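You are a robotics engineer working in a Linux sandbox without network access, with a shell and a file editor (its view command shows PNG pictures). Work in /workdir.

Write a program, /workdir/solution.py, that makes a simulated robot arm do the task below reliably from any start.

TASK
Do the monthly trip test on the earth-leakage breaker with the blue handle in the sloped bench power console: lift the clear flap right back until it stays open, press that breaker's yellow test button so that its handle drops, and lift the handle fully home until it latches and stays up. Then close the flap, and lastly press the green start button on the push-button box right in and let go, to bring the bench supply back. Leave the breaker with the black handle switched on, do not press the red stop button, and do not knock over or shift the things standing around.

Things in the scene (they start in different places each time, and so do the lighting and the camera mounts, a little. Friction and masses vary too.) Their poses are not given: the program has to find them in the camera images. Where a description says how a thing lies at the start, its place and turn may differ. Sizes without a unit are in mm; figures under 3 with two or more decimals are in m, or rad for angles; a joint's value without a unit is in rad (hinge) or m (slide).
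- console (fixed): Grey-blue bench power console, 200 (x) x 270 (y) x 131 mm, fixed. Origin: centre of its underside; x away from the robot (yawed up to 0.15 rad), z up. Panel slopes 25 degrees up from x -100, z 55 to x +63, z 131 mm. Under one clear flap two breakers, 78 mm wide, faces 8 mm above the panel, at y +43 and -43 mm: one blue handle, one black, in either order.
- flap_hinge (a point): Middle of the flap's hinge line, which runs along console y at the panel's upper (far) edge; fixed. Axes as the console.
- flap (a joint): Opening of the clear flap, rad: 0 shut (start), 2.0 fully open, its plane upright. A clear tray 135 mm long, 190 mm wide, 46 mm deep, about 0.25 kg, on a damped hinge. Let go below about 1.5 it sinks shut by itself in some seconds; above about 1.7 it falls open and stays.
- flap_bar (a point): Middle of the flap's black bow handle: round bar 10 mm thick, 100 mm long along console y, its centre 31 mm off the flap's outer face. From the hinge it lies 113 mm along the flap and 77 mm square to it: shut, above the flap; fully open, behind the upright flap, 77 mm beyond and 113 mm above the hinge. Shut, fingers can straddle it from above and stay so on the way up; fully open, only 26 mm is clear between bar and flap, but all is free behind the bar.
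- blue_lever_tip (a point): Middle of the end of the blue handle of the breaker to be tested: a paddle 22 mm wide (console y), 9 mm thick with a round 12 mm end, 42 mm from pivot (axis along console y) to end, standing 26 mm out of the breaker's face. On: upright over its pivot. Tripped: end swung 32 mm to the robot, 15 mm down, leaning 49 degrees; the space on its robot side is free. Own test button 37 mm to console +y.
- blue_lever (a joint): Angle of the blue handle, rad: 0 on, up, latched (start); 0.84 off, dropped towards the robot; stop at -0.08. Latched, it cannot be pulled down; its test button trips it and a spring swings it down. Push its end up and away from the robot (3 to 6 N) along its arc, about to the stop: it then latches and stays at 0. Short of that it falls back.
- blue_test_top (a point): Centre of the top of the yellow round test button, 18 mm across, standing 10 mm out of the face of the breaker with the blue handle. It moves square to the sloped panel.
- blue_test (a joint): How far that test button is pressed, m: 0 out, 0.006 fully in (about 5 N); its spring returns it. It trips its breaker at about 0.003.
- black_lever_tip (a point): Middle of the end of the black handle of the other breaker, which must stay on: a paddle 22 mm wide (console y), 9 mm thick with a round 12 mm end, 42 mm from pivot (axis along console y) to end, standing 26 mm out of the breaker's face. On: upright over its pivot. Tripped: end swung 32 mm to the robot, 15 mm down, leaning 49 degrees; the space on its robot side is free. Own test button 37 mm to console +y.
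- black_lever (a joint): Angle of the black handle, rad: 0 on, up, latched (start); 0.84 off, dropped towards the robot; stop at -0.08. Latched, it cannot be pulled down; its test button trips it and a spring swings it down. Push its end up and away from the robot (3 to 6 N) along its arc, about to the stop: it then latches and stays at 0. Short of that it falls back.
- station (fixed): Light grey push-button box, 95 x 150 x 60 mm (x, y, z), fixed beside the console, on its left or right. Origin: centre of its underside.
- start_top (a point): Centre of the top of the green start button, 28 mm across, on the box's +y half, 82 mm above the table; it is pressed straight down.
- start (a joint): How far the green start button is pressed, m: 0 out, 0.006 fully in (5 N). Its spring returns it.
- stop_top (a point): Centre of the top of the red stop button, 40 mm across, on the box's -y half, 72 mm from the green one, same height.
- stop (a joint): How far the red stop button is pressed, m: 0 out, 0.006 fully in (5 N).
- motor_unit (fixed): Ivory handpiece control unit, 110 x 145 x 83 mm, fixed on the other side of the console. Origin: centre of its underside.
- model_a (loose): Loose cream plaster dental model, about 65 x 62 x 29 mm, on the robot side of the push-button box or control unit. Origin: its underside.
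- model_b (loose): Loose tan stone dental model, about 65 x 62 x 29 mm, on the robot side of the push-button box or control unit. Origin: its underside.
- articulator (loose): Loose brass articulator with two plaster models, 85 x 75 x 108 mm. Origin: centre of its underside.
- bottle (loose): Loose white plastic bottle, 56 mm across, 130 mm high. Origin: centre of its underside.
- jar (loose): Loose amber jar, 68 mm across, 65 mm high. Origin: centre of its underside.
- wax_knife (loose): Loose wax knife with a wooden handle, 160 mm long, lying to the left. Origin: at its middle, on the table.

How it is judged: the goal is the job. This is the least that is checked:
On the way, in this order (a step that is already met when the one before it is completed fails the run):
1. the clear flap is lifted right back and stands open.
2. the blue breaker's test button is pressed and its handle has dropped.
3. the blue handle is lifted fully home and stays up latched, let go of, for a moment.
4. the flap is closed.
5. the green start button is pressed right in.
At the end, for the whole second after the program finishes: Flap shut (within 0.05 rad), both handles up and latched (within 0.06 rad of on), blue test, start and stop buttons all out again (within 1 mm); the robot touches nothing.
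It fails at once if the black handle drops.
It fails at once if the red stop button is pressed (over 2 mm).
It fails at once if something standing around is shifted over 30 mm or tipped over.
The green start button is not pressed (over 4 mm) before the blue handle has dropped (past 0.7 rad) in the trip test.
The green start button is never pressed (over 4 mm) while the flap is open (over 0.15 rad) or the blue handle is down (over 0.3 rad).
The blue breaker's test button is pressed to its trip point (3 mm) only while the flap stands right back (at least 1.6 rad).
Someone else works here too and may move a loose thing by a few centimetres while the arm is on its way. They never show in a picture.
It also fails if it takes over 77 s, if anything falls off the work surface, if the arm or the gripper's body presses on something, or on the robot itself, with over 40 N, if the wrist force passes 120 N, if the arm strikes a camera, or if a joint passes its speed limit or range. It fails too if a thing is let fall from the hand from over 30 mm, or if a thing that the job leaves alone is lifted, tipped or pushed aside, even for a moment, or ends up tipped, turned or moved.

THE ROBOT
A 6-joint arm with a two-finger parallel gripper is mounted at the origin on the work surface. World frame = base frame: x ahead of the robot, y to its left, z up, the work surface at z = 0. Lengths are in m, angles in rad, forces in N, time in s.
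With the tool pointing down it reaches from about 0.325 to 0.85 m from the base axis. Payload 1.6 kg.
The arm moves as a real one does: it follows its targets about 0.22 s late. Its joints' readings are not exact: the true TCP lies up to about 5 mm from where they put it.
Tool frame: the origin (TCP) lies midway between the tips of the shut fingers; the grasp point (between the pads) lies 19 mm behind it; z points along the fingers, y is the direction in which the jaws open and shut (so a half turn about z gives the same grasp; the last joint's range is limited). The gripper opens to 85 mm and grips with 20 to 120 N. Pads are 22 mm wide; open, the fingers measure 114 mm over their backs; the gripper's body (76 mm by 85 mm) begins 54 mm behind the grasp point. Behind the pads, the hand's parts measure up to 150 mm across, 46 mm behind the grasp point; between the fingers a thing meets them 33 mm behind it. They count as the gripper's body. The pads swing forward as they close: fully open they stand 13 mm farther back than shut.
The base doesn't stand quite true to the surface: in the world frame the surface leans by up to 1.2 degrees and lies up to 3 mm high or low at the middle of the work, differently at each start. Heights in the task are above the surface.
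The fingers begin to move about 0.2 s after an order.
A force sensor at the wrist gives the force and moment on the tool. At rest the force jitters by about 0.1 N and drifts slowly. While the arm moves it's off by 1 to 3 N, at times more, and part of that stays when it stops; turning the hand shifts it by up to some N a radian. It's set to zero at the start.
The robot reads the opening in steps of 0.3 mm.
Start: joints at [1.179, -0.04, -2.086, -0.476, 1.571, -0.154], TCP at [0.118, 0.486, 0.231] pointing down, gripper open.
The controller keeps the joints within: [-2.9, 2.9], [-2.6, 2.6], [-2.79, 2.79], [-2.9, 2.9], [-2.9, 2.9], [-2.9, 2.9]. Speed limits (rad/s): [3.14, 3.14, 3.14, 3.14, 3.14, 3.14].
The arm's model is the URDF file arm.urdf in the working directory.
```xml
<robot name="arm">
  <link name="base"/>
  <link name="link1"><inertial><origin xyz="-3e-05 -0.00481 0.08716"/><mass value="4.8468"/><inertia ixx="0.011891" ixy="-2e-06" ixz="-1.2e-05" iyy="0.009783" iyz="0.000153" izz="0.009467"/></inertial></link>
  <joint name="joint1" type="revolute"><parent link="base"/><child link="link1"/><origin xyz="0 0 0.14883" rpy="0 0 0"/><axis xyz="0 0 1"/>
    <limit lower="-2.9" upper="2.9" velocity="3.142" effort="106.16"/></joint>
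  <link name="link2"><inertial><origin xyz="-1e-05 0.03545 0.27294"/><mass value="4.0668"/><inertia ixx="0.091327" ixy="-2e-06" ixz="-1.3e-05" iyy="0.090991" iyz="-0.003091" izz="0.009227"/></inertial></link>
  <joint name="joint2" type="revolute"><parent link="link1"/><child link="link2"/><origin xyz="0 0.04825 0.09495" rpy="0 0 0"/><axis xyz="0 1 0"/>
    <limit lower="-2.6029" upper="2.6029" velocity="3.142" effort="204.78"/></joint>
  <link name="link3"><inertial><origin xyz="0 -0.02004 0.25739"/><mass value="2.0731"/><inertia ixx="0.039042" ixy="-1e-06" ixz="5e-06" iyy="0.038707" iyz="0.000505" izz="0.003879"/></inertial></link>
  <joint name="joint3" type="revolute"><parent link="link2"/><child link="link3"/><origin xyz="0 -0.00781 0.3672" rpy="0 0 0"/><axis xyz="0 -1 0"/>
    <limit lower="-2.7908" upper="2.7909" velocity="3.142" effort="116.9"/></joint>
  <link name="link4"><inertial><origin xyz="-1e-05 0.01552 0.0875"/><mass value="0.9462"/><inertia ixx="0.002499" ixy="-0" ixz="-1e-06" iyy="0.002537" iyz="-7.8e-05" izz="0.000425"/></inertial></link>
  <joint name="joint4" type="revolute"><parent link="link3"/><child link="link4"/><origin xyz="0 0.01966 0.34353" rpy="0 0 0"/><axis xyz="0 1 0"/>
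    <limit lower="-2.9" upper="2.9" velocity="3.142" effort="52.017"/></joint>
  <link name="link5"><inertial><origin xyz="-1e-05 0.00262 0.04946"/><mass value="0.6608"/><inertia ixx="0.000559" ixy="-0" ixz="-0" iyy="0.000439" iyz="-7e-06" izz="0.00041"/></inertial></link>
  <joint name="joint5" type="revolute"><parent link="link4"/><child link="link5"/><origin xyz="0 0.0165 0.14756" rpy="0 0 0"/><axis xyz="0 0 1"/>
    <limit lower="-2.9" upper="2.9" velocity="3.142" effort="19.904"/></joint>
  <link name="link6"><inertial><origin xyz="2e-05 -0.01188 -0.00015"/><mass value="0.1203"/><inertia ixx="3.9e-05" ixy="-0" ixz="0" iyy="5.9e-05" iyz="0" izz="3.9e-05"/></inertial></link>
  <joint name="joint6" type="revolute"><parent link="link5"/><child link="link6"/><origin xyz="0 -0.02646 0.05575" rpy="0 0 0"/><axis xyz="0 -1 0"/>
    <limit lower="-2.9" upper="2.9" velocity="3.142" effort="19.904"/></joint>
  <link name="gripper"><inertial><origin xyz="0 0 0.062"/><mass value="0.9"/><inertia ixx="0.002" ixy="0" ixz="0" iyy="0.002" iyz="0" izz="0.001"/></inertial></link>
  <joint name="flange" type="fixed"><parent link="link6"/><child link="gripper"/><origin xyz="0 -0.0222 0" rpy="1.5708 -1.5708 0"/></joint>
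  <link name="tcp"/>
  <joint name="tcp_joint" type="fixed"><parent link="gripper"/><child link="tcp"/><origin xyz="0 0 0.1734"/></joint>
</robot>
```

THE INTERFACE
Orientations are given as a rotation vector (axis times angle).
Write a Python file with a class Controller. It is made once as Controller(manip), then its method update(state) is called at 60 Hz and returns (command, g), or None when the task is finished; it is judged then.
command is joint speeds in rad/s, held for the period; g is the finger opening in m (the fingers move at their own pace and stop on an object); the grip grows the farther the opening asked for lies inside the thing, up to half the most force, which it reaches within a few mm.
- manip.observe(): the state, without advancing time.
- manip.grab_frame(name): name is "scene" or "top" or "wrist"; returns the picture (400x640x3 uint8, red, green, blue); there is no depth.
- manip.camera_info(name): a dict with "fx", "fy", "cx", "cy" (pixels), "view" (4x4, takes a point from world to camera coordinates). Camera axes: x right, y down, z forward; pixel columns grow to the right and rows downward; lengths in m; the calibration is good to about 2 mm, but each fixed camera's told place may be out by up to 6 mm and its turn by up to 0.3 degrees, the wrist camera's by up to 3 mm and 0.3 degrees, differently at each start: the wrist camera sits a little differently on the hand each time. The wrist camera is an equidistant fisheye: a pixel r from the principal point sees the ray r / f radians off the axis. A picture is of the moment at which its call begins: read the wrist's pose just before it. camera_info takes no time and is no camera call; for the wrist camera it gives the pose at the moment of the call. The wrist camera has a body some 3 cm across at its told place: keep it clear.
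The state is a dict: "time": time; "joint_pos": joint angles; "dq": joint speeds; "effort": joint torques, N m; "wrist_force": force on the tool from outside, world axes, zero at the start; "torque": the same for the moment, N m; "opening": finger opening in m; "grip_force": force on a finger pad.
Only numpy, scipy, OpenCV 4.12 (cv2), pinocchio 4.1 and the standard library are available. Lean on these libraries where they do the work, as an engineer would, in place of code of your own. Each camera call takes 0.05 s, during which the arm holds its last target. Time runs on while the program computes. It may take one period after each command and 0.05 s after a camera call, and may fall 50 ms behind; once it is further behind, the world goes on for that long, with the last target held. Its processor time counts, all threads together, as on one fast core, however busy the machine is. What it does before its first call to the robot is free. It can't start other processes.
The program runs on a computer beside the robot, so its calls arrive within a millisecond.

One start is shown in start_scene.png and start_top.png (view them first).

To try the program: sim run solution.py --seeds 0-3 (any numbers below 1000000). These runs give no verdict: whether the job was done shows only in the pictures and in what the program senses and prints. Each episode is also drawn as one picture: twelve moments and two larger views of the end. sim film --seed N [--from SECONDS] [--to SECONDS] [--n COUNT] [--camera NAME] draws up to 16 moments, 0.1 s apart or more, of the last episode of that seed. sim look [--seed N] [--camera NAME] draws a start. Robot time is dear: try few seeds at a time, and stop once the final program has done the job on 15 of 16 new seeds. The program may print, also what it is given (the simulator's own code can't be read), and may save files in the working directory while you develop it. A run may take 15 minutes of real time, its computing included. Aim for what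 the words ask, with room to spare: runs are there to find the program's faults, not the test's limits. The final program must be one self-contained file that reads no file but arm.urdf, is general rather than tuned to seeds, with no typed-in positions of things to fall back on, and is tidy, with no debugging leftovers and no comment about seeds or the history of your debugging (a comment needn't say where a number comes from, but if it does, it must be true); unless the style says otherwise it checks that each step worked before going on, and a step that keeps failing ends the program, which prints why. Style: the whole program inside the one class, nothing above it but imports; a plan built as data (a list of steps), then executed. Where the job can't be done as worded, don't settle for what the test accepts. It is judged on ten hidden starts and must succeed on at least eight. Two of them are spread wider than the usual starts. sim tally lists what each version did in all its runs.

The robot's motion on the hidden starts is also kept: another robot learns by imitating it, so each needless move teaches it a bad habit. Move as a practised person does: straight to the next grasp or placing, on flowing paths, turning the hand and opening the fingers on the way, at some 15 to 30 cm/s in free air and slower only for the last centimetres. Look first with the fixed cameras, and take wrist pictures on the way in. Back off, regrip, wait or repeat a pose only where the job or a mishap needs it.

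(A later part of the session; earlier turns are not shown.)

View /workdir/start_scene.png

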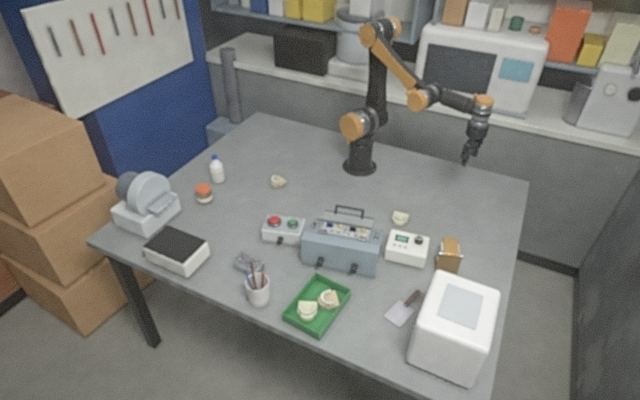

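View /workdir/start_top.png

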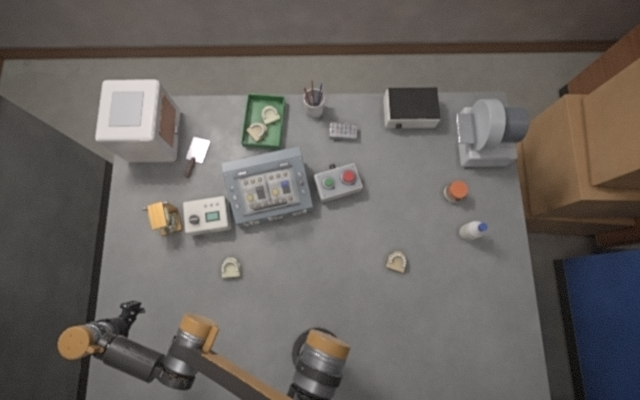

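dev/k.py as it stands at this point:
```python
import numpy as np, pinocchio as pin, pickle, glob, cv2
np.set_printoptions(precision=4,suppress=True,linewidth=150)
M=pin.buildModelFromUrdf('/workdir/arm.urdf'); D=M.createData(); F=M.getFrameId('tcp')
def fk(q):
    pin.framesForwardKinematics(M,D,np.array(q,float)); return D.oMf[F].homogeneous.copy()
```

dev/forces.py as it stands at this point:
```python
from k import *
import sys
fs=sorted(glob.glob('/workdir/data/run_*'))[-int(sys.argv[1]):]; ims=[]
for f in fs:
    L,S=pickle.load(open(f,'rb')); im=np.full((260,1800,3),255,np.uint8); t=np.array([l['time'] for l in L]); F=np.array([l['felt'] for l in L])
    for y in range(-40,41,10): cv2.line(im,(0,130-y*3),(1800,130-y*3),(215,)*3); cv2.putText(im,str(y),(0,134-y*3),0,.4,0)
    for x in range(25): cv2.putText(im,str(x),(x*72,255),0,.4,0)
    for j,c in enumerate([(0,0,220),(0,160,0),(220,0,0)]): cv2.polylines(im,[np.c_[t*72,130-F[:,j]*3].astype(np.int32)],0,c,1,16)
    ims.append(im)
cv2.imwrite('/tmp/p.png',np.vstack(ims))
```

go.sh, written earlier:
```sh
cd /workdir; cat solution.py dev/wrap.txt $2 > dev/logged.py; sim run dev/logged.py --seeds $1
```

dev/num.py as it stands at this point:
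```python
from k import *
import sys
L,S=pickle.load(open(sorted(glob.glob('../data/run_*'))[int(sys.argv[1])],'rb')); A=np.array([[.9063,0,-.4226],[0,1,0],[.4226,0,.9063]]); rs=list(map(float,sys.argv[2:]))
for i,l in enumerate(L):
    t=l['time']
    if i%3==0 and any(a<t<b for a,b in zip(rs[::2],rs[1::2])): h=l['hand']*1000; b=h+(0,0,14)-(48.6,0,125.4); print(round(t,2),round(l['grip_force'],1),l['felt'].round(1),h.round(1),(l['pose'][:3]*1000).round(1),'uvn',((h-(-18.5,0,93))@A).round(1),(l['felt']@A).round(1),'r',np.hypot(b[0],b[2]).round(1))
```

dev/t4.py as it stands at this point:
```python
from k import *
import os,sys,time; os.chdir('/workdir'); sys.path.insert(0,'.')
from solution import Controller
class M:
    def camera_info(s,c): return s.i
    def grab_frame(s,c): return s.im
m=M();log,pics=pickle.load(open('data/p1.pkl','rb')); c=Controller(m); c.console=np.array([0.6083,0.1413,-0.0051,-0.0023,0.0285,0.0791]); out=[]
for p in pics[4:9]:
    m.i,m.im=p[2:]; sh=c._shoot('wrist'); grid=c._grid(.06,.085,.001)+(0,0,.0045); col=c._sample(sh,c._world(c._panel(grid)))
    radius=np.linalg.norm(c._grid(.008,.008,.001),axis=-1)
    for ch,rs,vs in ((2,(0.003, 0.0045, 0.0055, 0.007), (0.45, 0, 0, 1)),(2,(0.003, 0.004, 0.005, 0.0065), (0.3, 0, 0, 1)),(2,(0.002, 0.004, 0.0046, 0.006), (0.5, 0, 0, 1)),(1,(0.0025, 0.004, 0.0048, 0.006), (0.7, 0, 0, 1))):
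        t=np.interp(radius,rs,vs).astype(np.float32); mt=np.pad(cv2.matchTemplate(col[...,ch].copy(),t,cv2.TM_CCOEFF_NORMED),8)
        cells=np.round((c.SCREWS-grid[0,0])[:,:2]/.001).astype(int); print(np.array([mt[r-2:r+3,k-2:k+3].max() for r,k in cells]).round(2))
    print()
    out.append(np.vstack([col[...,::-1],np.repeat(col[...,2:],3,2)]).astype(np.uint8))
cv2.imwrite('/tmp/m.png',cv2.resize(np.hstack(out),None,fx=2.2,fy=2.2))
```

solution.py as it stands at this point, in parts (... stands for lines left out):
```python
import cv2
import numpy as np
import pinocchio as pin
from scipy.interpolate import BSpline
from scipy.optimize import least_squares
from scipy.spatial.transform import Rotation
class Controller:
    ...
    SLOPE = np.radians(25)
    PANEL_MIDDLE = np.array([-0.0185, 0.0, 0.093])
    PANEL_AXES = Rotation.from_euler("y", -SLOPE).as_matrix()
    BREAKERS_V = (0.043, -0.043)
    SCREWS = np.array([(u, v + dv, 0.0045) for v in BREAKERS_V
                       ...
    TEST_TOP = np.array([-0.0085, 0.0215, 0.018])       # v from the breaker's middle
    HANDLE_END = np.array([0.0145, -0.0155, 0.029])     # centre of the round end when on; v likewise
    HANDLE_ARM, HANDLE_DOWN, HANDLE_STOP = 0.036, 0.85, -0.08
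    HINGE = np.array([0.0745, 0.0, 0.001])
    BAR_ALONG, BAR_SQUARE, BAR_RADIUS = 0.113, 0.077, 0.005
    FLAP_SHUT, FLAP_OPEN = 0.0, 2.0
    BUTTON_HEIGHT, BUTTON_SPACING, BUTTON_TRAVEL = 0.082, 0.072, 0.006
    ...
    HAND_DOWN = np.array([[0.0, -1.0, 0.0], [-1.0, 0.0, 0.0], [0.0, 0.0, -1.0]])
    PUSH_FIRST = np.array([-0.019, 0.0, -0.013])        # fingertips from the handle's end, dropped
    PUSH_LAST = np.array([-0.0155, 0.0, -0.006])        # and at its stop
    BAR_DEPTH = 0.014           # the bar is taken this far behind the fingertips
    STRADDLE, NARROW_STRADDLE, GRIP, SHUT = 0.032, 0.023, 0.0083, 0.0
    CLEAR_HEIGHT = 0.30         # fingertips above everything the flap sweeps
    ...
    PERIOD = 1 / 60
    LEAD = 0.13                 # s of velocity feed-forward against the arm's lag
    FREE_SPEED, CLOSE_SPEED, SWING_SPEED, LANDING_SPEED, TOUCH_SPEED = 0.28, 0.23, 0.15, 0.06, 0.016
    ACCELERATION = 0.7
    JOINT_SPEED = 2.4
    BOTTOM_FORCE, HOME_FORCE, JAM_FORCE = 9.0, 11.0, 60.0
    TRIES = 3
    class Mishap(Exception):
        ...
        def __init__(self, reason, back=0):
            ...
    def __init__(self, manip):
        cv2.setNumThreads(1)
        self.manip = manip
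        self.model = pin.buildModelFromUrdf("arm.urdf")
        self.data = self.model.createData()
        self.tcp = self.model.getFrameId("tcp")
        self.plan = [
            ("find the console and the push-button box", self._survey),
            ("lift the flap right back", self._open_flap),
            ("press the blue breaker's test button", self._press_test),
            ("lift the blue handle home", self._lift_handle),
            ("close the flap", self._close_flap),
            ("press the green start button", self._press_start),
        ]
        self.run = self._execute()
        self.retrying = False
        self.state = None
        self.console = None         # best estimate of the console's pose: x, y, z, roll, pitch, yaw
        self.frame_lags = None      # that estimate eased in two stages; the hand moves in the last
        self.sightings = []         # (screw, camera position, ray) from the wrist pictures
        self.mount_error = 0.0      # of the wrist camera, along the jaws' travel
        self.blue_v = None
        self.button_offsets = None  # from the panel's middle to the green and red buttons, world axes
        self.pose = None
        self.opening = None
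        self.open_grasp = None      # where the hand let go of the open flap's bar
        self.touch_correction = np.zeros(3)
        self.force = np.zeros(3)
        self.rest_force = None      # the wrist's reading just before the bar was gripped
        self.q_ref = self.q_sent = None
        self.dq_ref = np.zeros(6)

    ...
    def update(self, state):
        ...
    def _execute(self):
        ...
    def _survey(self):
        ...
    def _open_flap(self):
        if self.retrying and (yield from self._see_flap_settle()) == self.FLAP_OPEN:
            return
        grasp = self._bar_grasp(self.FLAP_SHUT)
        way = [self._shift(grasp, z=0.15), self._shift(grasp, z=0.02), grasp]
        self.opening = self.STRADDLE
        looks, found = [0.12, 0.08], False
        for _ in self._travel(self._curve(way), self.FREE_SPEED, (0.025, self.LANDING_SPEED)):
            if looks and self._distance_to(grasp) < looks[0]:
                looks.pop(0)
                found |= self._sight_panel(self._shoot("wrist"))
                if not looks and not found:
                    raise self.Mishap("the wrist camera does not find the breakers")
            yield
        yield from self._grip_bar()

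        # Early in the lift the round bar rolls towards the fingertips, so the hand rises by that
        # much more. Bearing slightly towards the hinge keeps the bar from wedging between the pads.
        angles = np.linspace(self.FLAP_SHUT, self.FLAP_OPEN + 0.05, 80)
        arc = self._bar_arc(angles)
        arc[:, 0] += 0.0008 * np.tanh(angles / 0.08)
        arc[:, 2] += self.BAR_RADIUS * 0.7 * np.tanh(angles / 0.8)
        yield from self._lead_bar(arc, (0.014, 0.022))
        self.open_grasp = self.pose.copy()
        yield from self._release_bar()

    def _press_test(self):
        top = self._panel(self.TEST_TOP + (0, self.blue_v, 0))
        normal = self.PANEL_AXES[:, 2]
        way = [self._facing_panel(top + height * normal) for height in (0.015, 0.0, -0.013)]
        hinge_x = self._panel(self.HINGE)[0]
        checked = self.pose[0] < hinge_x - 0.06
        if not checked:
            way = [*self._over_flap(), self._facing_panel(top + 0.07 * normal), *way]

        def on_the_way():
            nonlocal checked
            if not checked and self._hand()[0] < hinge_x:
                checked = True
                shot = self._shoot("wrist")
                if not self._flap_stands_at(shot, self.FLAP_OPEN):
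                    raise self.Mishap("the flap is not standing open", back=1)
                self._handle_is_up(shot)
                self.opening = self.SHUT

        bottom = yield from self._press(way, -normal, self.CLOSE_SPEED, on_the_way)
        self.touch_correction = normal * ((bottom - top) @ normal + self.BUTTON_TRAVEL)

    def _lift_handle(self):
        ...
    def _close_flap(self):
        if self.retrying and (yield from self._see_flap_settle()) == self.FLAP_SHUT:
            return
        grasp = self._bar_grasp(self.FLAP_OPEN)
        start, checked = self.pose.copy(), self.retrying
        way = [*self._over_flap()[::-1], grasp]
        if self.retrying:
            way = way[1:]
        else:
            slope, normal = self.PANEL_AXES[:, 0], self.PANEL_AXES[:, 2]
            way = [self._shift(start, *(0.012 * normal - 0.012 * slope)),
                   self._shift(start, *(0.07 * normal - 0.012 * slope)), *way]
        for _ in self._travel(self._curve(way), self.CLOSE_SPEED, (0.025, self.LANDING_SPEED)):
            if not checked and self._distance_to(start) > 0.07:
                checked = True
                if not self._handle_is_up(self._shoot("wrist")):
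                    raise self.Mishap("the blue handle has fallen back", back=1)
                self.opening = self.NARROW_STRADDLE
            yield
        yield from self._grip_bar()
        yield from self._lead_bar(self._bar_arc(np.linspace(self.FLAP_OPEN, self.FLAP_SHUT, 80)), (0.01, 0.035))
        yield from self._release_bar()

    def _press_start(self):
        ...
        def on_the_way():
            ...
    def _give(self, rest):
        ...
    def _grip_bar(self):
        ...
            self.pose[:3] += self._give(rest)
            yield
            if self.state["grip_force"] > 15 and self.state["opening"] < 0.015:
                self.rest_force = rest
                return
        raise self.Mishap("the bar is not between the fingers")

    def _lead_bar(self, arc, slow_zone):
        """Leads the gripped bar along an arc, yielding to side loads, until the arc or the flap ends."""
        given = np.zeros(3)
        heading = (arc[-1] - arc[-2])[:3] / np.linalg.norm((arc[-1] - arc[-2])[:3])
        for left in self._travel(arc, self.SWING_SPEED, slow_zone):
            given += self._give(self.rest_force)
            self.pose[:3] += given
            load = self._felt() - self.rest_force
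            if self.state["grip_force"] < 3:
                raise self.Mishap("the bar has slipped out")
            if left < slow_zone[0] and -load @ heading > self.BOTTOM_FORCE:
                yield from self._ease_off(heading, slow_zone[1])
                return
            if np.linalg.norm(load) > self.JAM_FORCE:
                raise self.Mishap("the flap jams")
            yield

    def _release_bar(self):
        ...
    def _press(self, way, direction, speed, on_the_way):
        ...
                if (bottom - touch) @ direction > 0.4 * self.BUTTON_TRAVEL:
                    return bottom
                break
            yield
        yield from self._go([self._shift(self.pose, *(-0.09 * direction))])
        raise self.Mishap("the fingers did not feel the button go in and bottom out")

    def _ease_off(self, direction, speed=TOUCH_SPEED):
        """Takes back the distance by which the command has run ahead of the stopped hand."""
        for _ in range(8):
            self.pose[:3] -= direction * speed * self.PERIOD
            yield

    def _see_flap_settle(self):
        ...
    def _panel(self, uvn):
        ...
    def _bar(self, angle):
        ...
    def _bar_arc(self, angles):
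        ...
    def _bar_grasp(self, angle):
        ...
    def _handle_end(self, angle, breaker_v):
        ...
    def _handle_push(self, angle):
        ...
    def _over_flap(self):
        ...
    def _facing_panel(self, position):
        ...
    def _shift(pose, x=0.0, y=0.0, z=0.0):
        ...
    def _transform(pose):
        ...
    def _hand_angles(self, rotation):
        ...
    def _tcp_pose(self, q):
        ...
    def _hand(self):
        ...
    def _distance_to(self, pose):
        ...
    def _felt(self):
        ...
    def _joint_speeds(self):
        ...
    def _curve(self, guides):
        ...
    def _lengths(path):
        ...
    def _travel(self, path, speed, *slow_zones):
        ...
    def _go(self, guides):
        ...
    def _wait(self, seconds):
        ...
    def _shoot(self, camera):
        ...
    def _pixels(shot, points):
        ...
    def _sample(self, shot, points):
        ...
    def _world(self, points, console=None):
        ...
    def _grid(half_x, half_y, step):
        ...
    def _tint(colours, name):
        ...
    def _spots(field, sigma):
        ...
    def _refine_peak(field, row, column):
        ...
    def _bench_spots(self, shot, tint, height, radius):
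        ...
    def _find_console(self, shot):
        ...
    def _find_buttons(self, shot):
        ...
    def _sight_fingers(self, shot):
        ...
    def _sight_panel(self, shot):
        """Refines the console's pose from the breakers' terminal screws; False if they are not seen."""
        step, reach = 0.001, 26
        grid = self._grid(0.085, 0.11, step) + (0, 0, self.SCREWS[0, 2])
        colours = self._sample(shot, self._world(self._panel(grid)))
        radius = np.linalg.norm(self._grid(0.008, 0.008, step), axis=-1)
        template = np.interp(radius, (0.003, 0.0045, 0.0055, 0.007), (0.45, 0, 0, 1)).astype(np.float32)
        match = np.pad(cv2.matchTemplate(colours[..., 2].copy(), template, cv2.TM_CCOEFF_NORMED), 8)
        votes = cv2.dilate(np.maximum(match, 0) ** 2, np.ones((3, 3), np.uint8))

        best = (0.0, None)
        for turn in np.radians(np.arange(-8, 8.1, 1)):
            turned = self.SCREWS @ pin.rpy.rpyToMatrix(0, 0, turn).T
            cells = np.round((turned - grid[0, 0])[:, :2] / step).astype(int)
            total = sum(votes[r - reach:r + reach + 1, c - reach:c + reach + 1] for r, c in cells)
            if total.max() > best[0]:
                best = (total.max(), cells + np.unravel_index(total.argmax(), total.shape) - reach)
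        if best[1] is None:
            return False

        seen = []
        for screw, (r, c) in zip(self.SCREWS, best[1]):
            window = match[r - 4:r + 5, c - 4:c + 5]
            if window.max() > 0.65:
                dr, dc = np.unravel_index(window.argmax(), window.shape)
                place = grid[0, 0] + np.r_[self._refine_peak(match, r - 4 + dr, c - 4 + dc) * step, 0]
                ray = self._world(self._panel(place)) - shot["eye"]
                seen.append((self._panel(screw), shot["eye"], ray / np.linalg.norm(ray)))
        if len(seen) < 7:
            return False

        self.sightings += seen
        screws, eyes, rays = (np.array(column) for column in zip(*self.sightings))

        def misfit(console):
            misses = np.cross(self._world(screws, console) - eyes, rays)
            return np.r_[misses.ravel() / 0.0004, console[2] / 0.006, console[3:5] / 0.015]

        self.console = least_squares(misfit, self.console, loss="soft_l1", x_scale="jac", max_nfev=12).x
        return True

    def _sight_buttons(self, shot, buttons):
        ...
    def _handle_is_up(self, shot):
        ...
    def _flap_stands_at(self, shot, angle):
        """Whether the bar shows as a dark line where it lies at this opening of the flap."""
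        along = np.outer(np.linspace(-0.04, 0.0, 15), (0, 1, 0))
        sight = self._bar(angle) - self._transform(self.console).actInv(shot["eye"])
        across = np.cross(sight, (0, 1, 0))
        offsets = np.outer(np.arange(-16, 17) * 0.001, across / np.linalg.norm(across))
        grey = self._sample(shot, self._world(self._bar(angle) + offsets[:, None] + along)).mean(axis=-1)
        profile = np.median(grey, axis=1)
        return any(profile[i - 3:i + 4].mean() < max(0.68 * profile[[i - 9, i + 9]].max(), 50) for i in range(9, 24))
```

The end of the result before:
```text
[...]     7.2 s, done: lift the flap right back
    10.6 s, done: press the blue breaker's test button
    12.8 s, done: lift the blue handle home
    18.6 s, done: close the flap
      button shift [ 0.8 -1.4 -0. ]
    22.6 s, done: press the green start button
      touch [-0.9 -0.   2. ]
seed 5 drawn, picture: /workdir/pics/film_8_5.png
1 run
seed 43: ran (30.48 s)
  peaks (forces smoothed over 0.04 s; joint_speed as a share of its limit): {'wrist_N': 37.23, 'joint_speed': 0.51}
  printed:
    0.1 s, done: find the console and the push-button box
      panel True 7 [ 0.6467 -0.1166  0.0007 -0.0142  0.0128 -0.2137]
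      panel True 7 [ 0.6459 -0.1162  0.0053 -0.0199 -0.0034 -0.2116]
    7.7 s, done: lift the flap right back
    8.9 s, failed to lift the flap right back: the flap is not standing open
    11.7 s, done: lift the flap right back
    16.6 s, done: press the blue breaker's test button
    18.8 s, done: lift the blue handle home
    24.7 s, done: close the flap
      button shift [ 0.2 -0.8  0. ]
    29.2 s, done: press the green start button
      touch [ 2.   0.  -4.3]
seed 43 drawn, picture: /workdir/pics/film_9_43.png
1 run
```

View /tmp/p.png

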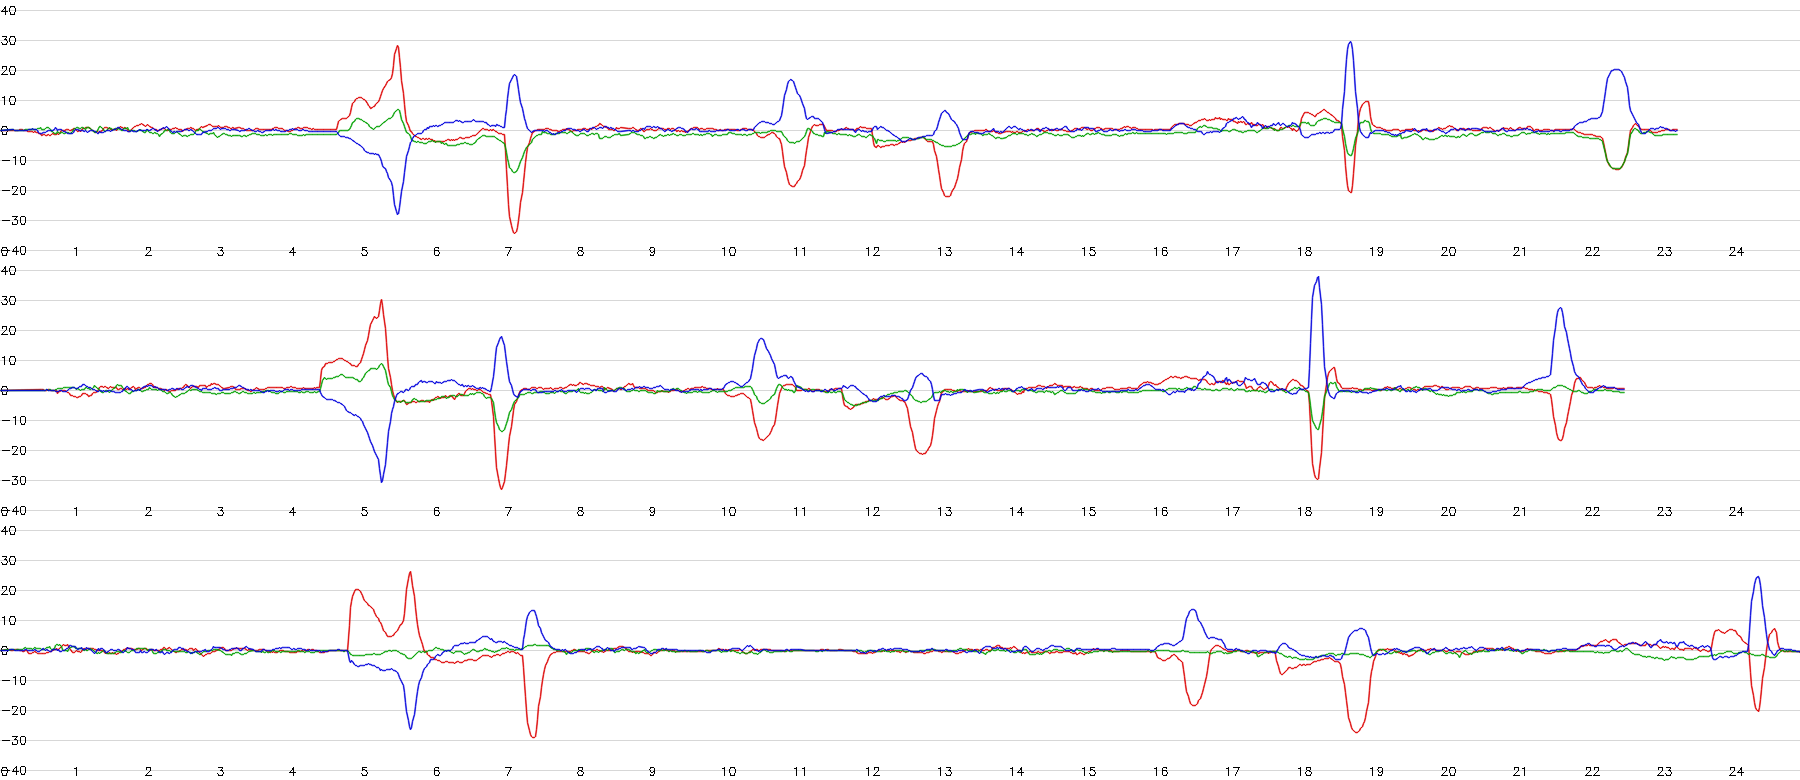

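```bash
cd /workdir/dev; cat > t7.py <<'E'
from k import *
import os,sys; os.chdir('/workdir'); sys.path.insert(0,'.')
from solution import Controller
rows=[];r2=[]
for k in (-2,-1):
  L,S=pickle.load(open(sorted(glob.glob('data/run_*'))[k],'rb')); c=Controller(None); c.console=S[4]['console']
  rows.append(np.hstack([S[i]['image'][...,::-1] for i in (2,3,4)]))
  for i in (2,3):
    col=c._sample(S[i],c._world(c._panel(c._grid(.06,.08,.001)+(0,0,.0045)))); r2.append(np.vstack([col[...,::-1],np.repeat(col[...,2:],3,2)]))
r2=np.hstack(r2); r2=cv2.resize(r2,(1920,int(r2.shape[0]*1920/r2.shape[1])))
cv2.imwrite('/tmp/m.png',np.vstack(rows+[r2]))
E
python t7.py
```

View /tmp/m.png

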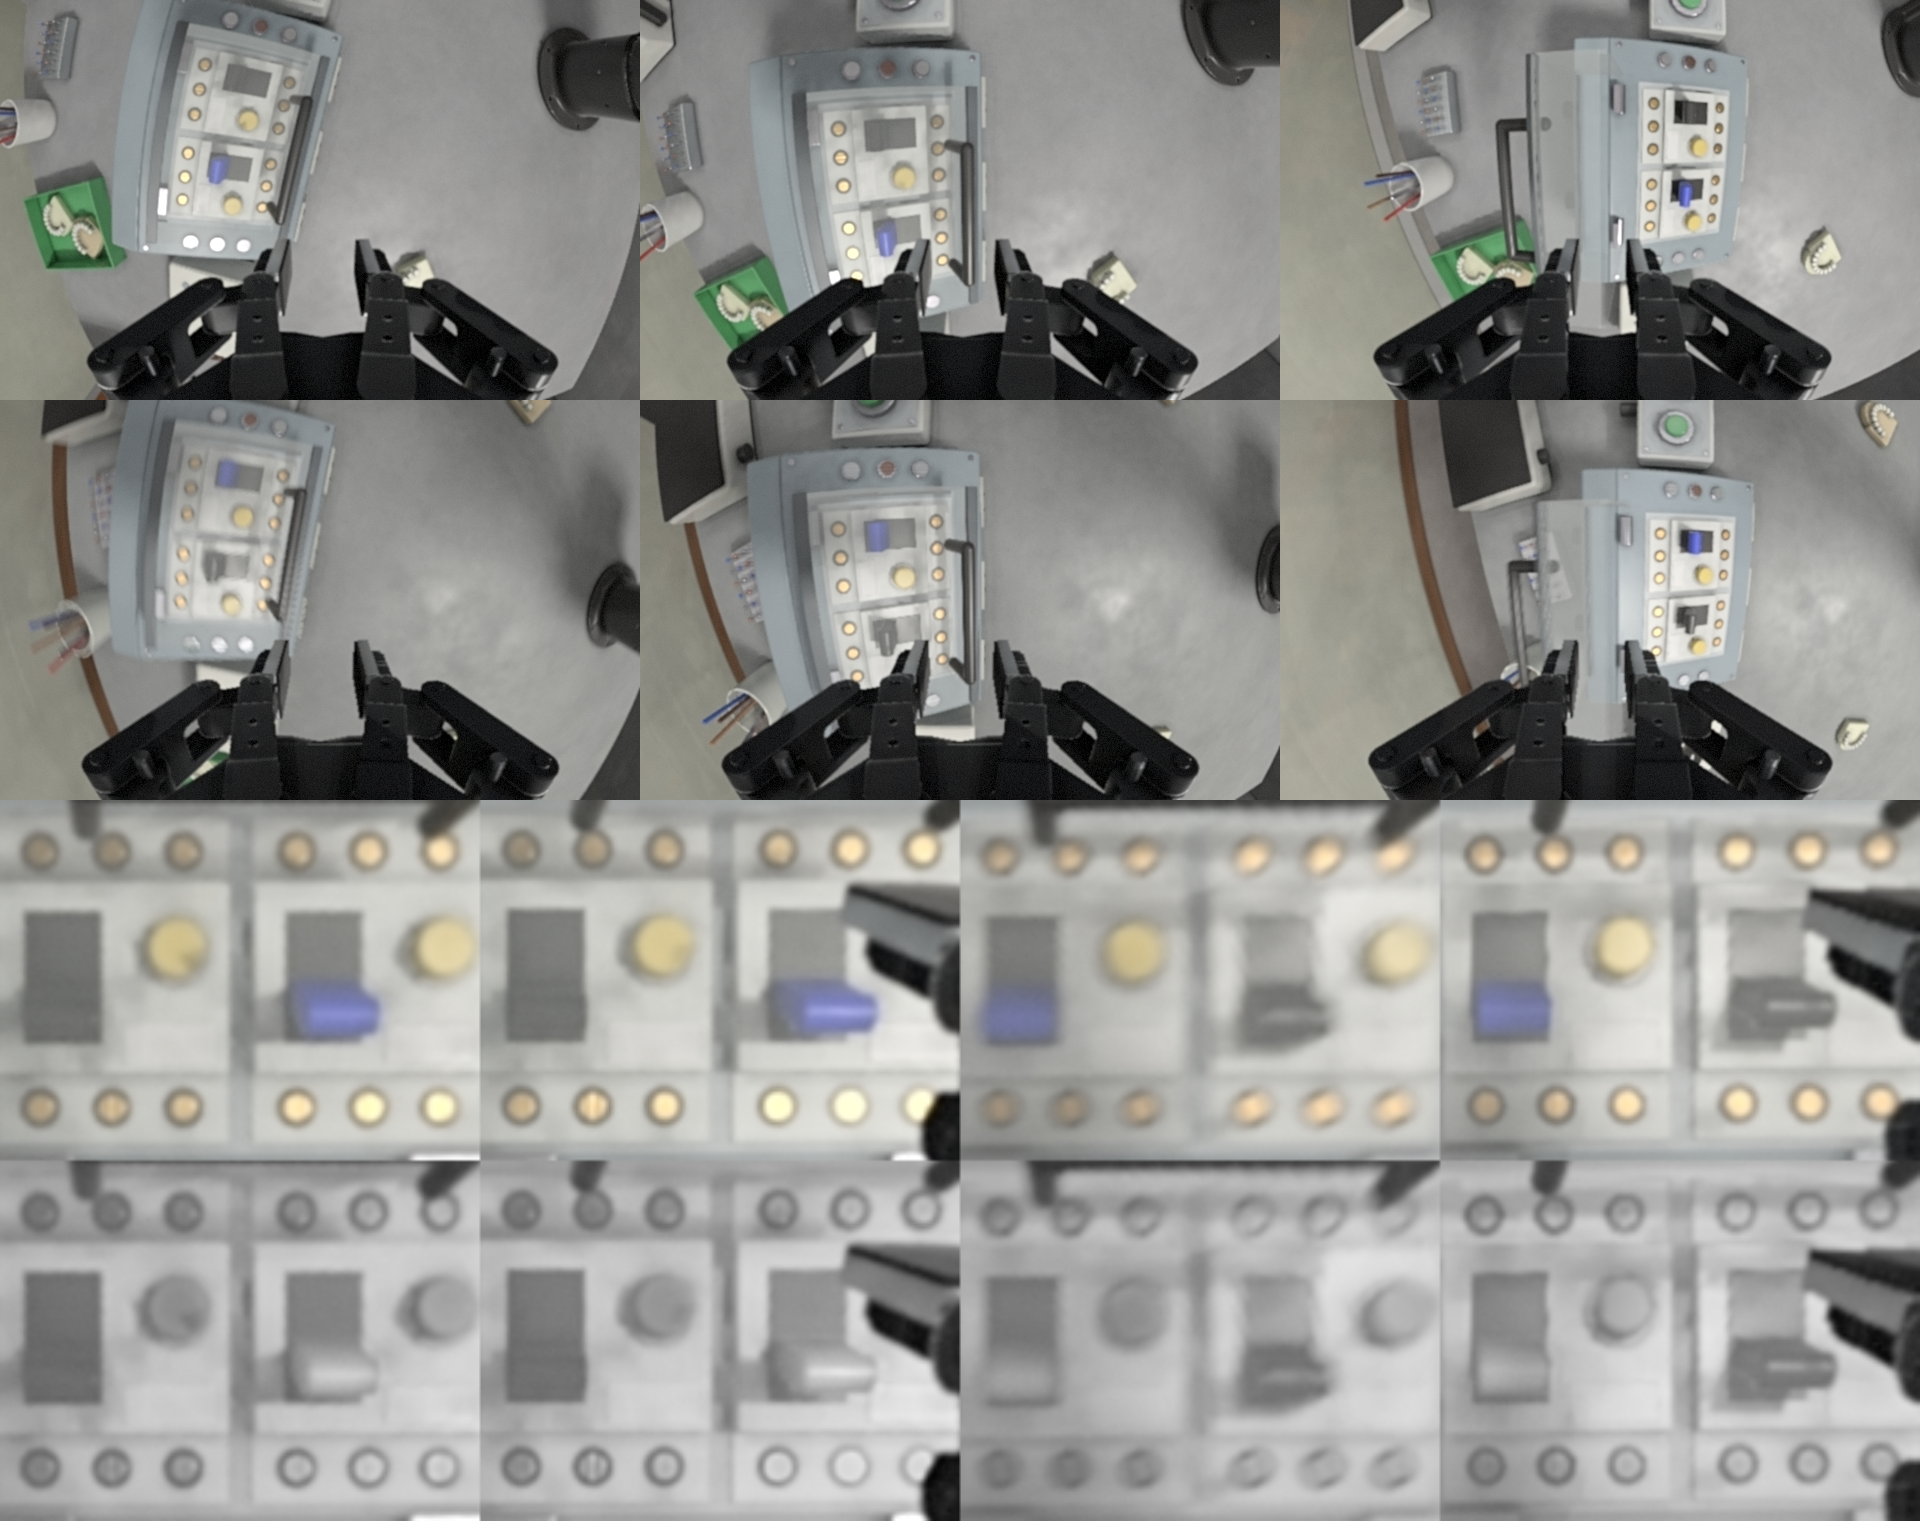

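```bash
cd /workdir/dev; cat > t8.py <<'E'
from k import *
import os,sys; os.chdir('/workdir'); sys.path.insert(0,'.')
from solution import Controller
np.set_printoptions(linewidth=220)
for k in (-5,-3,-2,-1):
  L,S=pickle.load(open(sorted(glob.glob('data/run_*'))[k],'rb')); c=Controller(None); c.console=S[4]['console']; print('run',k)
  for i in (2,3):
    grid=c._grid(.06,.085,.001)+(0,0,.0045); col=c._sample(S[i],c._world(c._panel(grid))); radius=np.linalg.norm(c._grid(.008,.008,.001),axis=-1)
    for f,rs in ((col[...,0]-col[...,2],(.003,.0055)),((col[...,0]-col[...,2])/(col[...,0]+20),(.0035,.006))):
        t=np.interp(radius,rs,(1,0)).astype(np.float32); mt=np.pad(cv2.matchTemplate(f,t,cv2.TM_CCOEFF_NORMED),8)
        cells=np.round((c.SCREWS-grid[0,0])[:,:2]/.001).astype(int); print(np.array([mt[r-3:r+4,k-3:k+4].max() for r,k in cells]).round(2))
  for sh in S[4:]:
    if sh['step'] not in (1,2,5): continue
    for angle in (0,2):
        along = np.outer(np.linspace(-0.04, 0.0, 15), (0, 1, 0)); sight = c._bar(angle) - c._transform(c.console).actInv(sh["eye"]); across = np.cross(sight, (0, 1, 0))
        offsets = np.outer(np.arange(-16, 17) * 0.001, across / np.linalg.norm(across))
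        print(sh['step'],angle,np.median(c._sample(sh, c._world(c._bar(angle) + offsets[:, None] + along)).mean(axis=-1),axis=1).astype(int))
  g=[l for l in L if l['grip_force']>20]; a=[l for l in g if l['step']==1]; b=[l for l in g if l['step']==4]
  print('open',(a[0]['hand']*1000).round(1),(max(a,key=lambda l:l['hand'][0])['hand']*1000).round(1),'close',(b[0]['hand']*1000).round(1),(min(b,key=lambda l:l['hand'][2])['hand']*1000).round(1),(c._bar(2)-c._bar(0))*1000)
E
python t8.py
```

```text
run -5
/workdir/dev/t8.py:9: RuntimeWarning: divide by zero encountered in divide
  for f,rs in ((col[...,0]-col[...,2],(.003,.0055)),((col[...,0]-col[...,2])/(col[...,0]+20),(.0035,.006))):
Traceback (most recent call last):
  File "/workdir/dev/t8.py", line 10, in <module>
    t=np.interp(radius,rs,(1,0)).astype(np.float32); mt=np.pad(cv2.matchTemplate(f,t,cv2.TM_CCOEFF_NORMED),8)
                                                               ~~~~~~~~~~~~~~~~~^^^^^^^^^^^^^^^^^^^^^^^^^^
cv2.error: OpenCV(4.12.0) /io/opencv/modules/imgproc/src/templmatch.cpp:1168: error: (-215:Assertion failed) (depth == CV_8U || depth == CV_32F) && type == _templ.type() && _img.dims() <= 2 in function 'matchTemplate'
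```

```bash
cd /workdir/dev; sed -i "s/c=Controller(None); c.console/S=[dict(s,image=s['image'].astype(np.float32)) for s in S]; c=Controller(None); c.console/" t8.py; python t8.py
```

```text
run -5
[0.95 0.95 0.95 0.95 0.95 0.95 0.95 0.96 0.95 0.95 0.94 0.94]
[0.95 0.95 0.95 0.95 0.94 0.95 0.96 0.96 0.96 0.95 0.95 0.95]
[0.96 0.95 0.95 0.95 0.94 0.95 0.96 0.97 0.96 0.96 0.96 0.96]
[0.95 0.94 0.94 0.95 0.94 0.94 0.97 0.97 0.96 0.96 0.96 0.96]
2 0 [177 176 177 178 177 178 178 177 179 178 178 178 178 177 177 177 177 177 177 177 176 176 174 173 172 172 172 171 170 175 188 196 194]
2 2 [118 119 120 122 124 125 126 127 130 132 128 107  81  94 140 157 130  97  79  77 109 156 181 186 190 206 212 210 210 205 205 197 189]
5 0 [155 155 154 151 154 183 193 173 173 167 144 143 115  80  97 119  96  80  76  75  77 131 183 194 200 209 211 207 207 198 178 172 174]
5 2 [0 0 0 0 0 0 0 0 0 0 0 0 0 0 0 0 0 0 0 0 0 0 0 0 0 0 0 0 0 0 0 0 0]
5 0 [40 38 39 38 38 38 39 39 38 38 39 39 38 38 38 38 37 36 38 38 39 39 39 39 40 39 40 38 38 37 40 38 38]
5 2 [0 0 0 0 0 0 0 0 0 0 0 0 0 0 0 0 0 0 0 0 0 0 0 0 0 0 0 0 0 0 0 0 0]
open [-86.   -1.  135.2] [120.   -1.9 230.8] close [122.9  -0.7 227.9] [-85.6  -0.6 139.3] [211.1469   0.      91.5162]
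run -3
[0.95 0.94 0.94 0.95 0.94 0.94 0.96 0.96 0.95 0.95 0.96 0.95]
[0.93 0.93 0.93 0.94 0.93 0.9  0.96 0.95 0.95 0.95 0.95 0.94]
[0.95 0.95 0.94 0.96 0.95 0.94 0.97 0.96 0.96 0.96 0.96 0.96]
[0.94 0.94 0.94 0.95 0.94 0.93 0.97 0.96 0.95 0.96 0.96 0.95]
2 0 [187 186 186 185 185 184 184 183 183 182 181 180 180 180 179 180 180 179 179 178 176 175 175 173 172 172 172 171 172 176 184 186 181]
2 2 [128 130 131 132 134 139 141 143 144 145 138 111  71  71 124 149 127  88  80  75  78 122 154 158 159 158 159 158 159 158 158 158 158]
5 0 [151 151 150 148 144 149 172 184 165 159 141 123  87  89 135 138  84  68  72  56  53 118 178 183 184 189 194 201 201 204 205 200 187]
5 2 [0 0 0 0 0 0 0 0 0 0 0 0 0 0 0 0 0 0 0 0 0 0 0 0 0 0 0 0 0 0 0 0 0]
5 0 [0 0 0 0 0 0 0 0 0 0 0 0 0 0 0 0 0 0 0 0 0 0 0 0 0 0 0 0 0 0 0 0 0]
5 2 [0 0 0 0 0 0 0 0 0 0 0 0 0 0 0 0 0 0 0 0 0 0 0 0 0 0 0 0 0 0 0 0 0]
open [-86.2   0.2 133.4] [125.3  -0.3 227.7] close [124.6   0.8 228.3] [-85.8   1.3 141. ] [211.1469   0.      91.5162]
run -2
[0.94 0.88 0.87 0.93 0.94 0.93 0.95 0.95 0.95 0.95 0.94 0.94]
[0.91 0.84 0.84 0.93 0.92 0.87 0.95 0.95 0.95 0.96 0.95 0.95]
[0.85 0.8  0.84 0.95 0.95 0.93 0.96 0.96 0.95 0.96 0.96 0.96]
[0.81 0.79 0.75 0.94 0.92 0.88 0.96 0.94 0.93 0.96 0.96 0.95]
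2 0 [170 169 168 168 168 168 168 168 168 168 167 169 169 168 168 167 168 167 168 167 166 165 164 163 162 160 160 159 159 166 179 185 179]
2 2 [147 153 152 151 152 151 152 152 153 153 154 141  94  60  68  86  96  92  82  75  68 101 145 157 157 156 155 155 155 155 156 155 155]
5 0 [156 157 155 152 152 171 193 176 159 150 121 104  65  47  60  70  61  53  49  46  52 106 159 164 166 167 160 154 162 175 187 189 168]
5 2 [0 0 0 0 0 0 0 0 0 0 0 0 0 0 0 0 0 0 0 0 0 0 0 0 0 0 0 0 0 0 0 0 0]
5 0 [42 42 45 43 41 42 41 41 41 40 40 39 41 41 41 41 40 41 42 40 40 38 40 42 43 41 42 41 41 43 40 41 41]
5 2 [ 67  67  77  94 100  98  99 101 103 100  23   0   0   0   0   0   0   0   0   0   0   0   0   0   0   0   0   0   0   0   0   0   0]
open [-85.9   0.1 133.7] [126.3   0.4 226.4] close [125.6   1.  227.4] [-85.4   1.  139.6] [211.1469   0.      91.5162]
run -1
[0.92 0.92 0.92 0.92 0.9  0.91 0.95 0.94 0.94 0.95 0.95 0.94]
[0.93 0.93 0.92 0.92 0.89 0.91 0.96 0.95 0.95 0.96 0.95 0.94]
[0.95 0.94 0.94 0.95 0.94 0.95 0.97 0.97 0.96 0.95 0.97 0.96]
[0.93 0.93 0.9  0.92 0.91 0.93 0.97 0.97 0.95 0.95 0.96 0.95]
2 0 [187 188 187 187 186 184 183 182 182 182 181 183 183 182 183 182 182 182 181 180 179 177 175 174 173 172 171 169 169 178 190 194 187]
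2 2 [144 144 143 145 147 148 149 148 142 126 107 108 126 134 135 122  95  88 106 129 144 153 154 153 153 153 153 153 154 154 152 133 108]
1 0 [169 168 168 168 168 168 168 168 167 167 166 165 164 163 161 160 158 157 156 155 155 153 152 155 170 185 190 182 173 169 170 170 170]
1 2 [101 112 136 146 146 146 145 146 146 146 133  89  55  84 135 140 103  79  75  81 118 142 145 141 125 102  94  94  95  95  96  98  99]
2 0 [168 168 168 168 168 168 168 168 168 168 166 166 164 163 161 160 158 157 156 155 155 154 152 155 168 184 189 181 172 169 169 169 170]
2 2 [ 99 111 137 146 146 146 146 147 148 146 132  89  57  78 134 145 103  76  75  82 119 141 144 137 113  95  95  95  95  96  98  99 100]
5 0 [142 141 141 142 140 138 140 171 194 172 158 147 137 126  85  92 147 141  93  73  68  52  78 149 175 176 183 193 198 195 197 190 176]
5 2 [0 0 0 0 0 0 0 0 0 0 0 0 0 0 0 0 0 0 0 0 0 0 0 0 0 0 0 0 0 0 0 0 0]
5 0 [ 5  5  6  6  2  5  6  8  5  7  9 14 12 12 14 17 15 18 20 18 21 21 23 23 24 23 22 24 24 25 26 26 25]
5 2 [0 0 0 0 0 0 0 0 0 0 0 0 0 0 0 0 0 0 0 0 0 0 0 0 0 0 0 0 0 0 0 0 0]
open [-84.5   1.1 134.8] [127.1   2.8 227.5] close [126.4   1.  227.4] [-84.2  -0.3 140.3] [211.1469   0.      91.5162]
```

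```bash
cd /workdir; python - <<'E'
s=open('solution.py').read()
def R(a,b,n=1):
    global s
    assert s.count(a)==n,a
    s=s.replace(a,b)
def BLOCK(a,b,new):
    global s
    i=s.index(a); j=s.index(b,i); s=s[:i]+new+s[j:]
BLOCK("        # Early in the lift","    def _press_test",'''        # At either end the flap settles the last few millimetres onto its stop by its own weight.
        angles = np.linspace(self.FLAP_SHUT, self.FLAP_OPEN - 0.025, 80)
        arc = self._bar_arc(angles)
        arc[:, 2] += self.BAR_RADIUS * 0.2 * np.tanh(angles / 0.8)
        yield from self._lead_bar(arc)
        self.open_grasp = self._shift(self.pose, *(0.8 * (self._bar(self.FLAP_OPEN) - self._bar(angles[-1]))))
        yield from self._release_bar()

''')
R("self.FLAP_OPEN, self.FLAP_SHUT, 80)), (0.01, 0.035))","self.FLAP_OPEN, self.FLAP_SHUT + 0.05, 80)))")
R("def _lead_bar(self, arc, slow_zone):","def _lead_bar(self, arc):")
R("self.SWING_SPEED, slow_zone)","self.SWING_SPEED, (0.008, 0.03))")
R("given += self._give(self.rest_force)","given += self._give(self.rest_force) - given * self.PERIOD / 0.4")
R("""left < slow_zone[0] and""","left < 0.01 and")
R("self._ease_off(heading, slow_zone[1])","self._ease_off(heading)")
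R("def _ease_off(self, direction, speed=TOUCH_SPEED):","def _ease_off(self, direction):")
R("direction * speed * self.PERIOD","direction * self.TOUCH_SPEED * self.PERIOD")
R("""        template = np.interp(radius, (0.003, 0.0045, 0.0055, 0.007), (0.45, 0, 0, 1)).astype(np.float32)
        match = np.pad(cv2.matchTemplate(colours[..., 2].copy(), template, cv2.TM_CCOEFF_NORMED), 8)
""","""        disc = np.interp(radius, (0.003, 0.0055), (1, 0)).astype(np.float32)
        brass = colours[..., 0] - colours[..., 2]
        match = np.pad(cv2.matchTemplate(brass, disc, cv2.TM_CCOEFF_NORMED), 8)
""")
R("window.max() > 0.65","window.max() > 0.75")
R("len(seen) < 7","len(seen) < 9")
R("""        self.sightings += seen
        screws, eyes, rays = (np.array(column) for column in zip(*self.sightings))
""","""        screws, rays = (np.array(column) for column in zip(*seen))
""")
R("""seen.append((self._panel(screw), shot["eye"], ray""","seen.append((self._panel(screw), ray")
R("console) - eyes, rays)","""console) - shot["eye"], rays)""")
R("""        self.sightings = []         # (screw, camera position, ray) from the wrist pictures
""","")
R("misses.ravel() / 0.0004","misses.ravel() / 0.0003")
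R("""        return any(profile[i - 3:i + 4].mean() < max(0.68 * profile[[i - 9, i + 9]].max(), 50) for i in range(9, 24))""","""        beside = max(np.median(profile[:7]), np.median(profile[-7:]))
        return 0 < profile[8:-8].min() < max(0.75 * beside, 50)""")
open('solution.py','w').write(s)
s=open('dev/wrap.txt').read()
R("n=len(s.sightings); ",""); R("len(s.sightings)-n,","")
s+="np.set_printoptions(suppress=True)\n"
open('dev/wrap.txt','w').write(s)
E
cd dev; cat > t9.py <<'E'
from k import *
import os,sys; os.chdir('/workdir'); sys.path.insert(0,'.')
from solution import Controller
for k in (-5,-3,-2,-1):
  L,S=pickle.load(open(sorted(glob.glob('data/run_*'))[k],'rb')); S=[dict(s,image=s['image'].astype(np.float32)) for s in S]; c=Controller(None); c.console=S[2]['console']; print('run',k,c.console)
  c2=Controller(None); c2.console=S[4]['console']
  for i in (2,3,4):
    ok=c._sight_panel(S[i]); T=c2._transform(c2.console); print(ok,c.console,[((T.actInv(c._world(p))-p)*1000).round(1) for p in (c._bar(0),c._panel(c.TEST_TOP))])
E
python t9.py; sh go.sh 43; sh go.sh 5; sh go.sh 44; python forces.py 3
```

View /tmp/p.png

```text
run -5 [0.6061 0.1513 0.     0.     0.     0.0752]
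True [ 0.6079  0.142  -0.0058  0.0021  0.0145  0.0798] [array([-0.6, -0.2, -2.1]), array([ 0.1,  0.3, -0.9])]
True [ 0.6077  0.1422 -0.0059  0.0018  0.0194  0.0799] [array([-0.1, -0. , -1.8]), array([ 0.4,  0.4, -1. ])]
True [ 0.6067  0.1411 -0.0058 -0.0029  0.0259  0.0791] [array([-0.2, -0.3, -1.2]), array([ 0. , -0. , -0.8])]
run -3 [ 0.5443 -0.109   0.      0.      0.     -0.6173]
True [ 0.5367 -0.1083  0.0002 -0.0012  0.0081 -0.6112] [array([-0.6,  0.2,  0.3]), array([-0.5,  0.2,  0.4])]
True [ 0.5368 -0.1082  0.0001  0.0007  0.0109 -0.6094] [array([-0.2, -0.1,  0.5]), array([-0.3,  0.1,  0.5])]
True [ 0.5366 -0.1084 -0.001   0.0018  0.0114 -0.6095] [array([-0.2, -0.4, -0.5]), array([-0.2, -0.3, -0.5])]
run -2 [ 0.5056  0.0733  0.      0.      0.     -0.312 ]
True [ 0.5024  0.0709 -0.0039  0.0035  0.0145 -0.3094] [array([0.3, 0.9, 1.4]), array([-0.2,  0.4,  0.5])]
True [ 0.5012  0.0711 -0.0039 -0.0003  0.0214 -0.3109] [array([0.2, 1.4, 1.9]), array([-0.6,  0.7,  0.7])]
True [ 0.5025  0.0721 -0.0044  0.0113  0.0134 -0.3077] [array([-0.1,  0.7,  0.8]), array([-0.6,  0.7,  0.2])]
run -1 [ 0.6505 -0.1067  0.      0.      0.     -0.1973]
True [ 0.6474 -0.1155  0.0007 -0.0061  0.0051 -0.205 ] [array([ 2.6, -1.5, -3.8]), array([ 2.1, -0.6, -3.9])]
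True [ 0.6465 -0.1128  0.0006 -0.0079  0.0019 -0.1969] [array([ 0.7,  0.5, -4.2]), array([ 0.2,  1.7, -4.2])]
True [ 0.645  -0.1132  0.001  -0.0091  0.0014 -0.1985] [array([-0.8,  0.1, -3.8]), array([-1.3,  1.2, -3.8])]
seed 43: ran (24.33 s)
  peaks (forces smoothed over 0.04 s; joint_speed as a share of its limit): {'wrist_N': 33.42, 'joint_speed': 0.5}
  printed:
    0.1 s, done: find the console and the push-button box
      panel True [ 0.6474 -0.1155  0.0007 -0.0061  0.0051 -0.205 ]
      panel True [ 0.6466 -0.1127  0.0005 -0.0074  0.0013 -0.1968]
    7.5 s, done: lift the flap right back
    11.0 s, done: press the blue breaker's test button
    13.2 s, done: lift the blue handle home
    19.0 s, done: close the flap
      button shift [-0. -2.  0.]
    23.0 s, done: press the green start button
      touch [ 0.   0.  -0.1]
seed 43 drawn, picture: /workdir/pics/film_10_43.png
1 run
seed 5: ran (23.52 s, 0.05 s of it while the program computed)
  peaks (forces smoothed over 0.04 s; joint_speed as a share of its limit): {'wrist_N': 35.73, 'joint_speed': 0.41}
  printed:
    0.1 s, done: find the console and the push-button box
      panel True [ 0.5025  0.0709 -0.0039  0.0033  0.014  -0.3096]
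      panel True [ 0.5019  0.0709 -0.0032  0.0008  0.0121 -0.3102]
    6.6 s, done: lift the flap right back
    10.0 s, done: press the blue breaker's test button
    12.2 s, done: lift the blue handle home
    17.9 s, done: close the flap
      button shift [ 1.5 -2.2 -0. ]
    22.2 s, done: press the green start button
      touch [-0.6 -0.   1.3]
seed 5 drawn, picture: /workdir/pics/film_11_5.png
1 run
seed 44: ran (24.03 s)
  peaks (forces smoothed over 0.04 s; joint_speed as a share of its limit): {'wrist_N': 28.45, 'joint_speed': 0.36}
  printed:
    0.1 s, done: find the console and the push-button box
      panel True [ 0.514   0.0089 -0.0019 -0.0074  0.0094  0.6137]
      panel True [ 0.5128  0.0107 -0.0018 -0.0177  0.0141  0.6204]
    7.1 s, done: lift the flap right back
    10.7 s, done: press the blue breaker's test button
    12.7 s, done: lift the blue handle home
    18.5 s, done: close the flap
      button shift [ 3.1 -2.   0. ]
    22.7 s, done: press the green start button
      touch [ 0.7  0.  -1.6]
seed 44 drawn, picture: /workdir/pics/film_12_44.png
1 run
```

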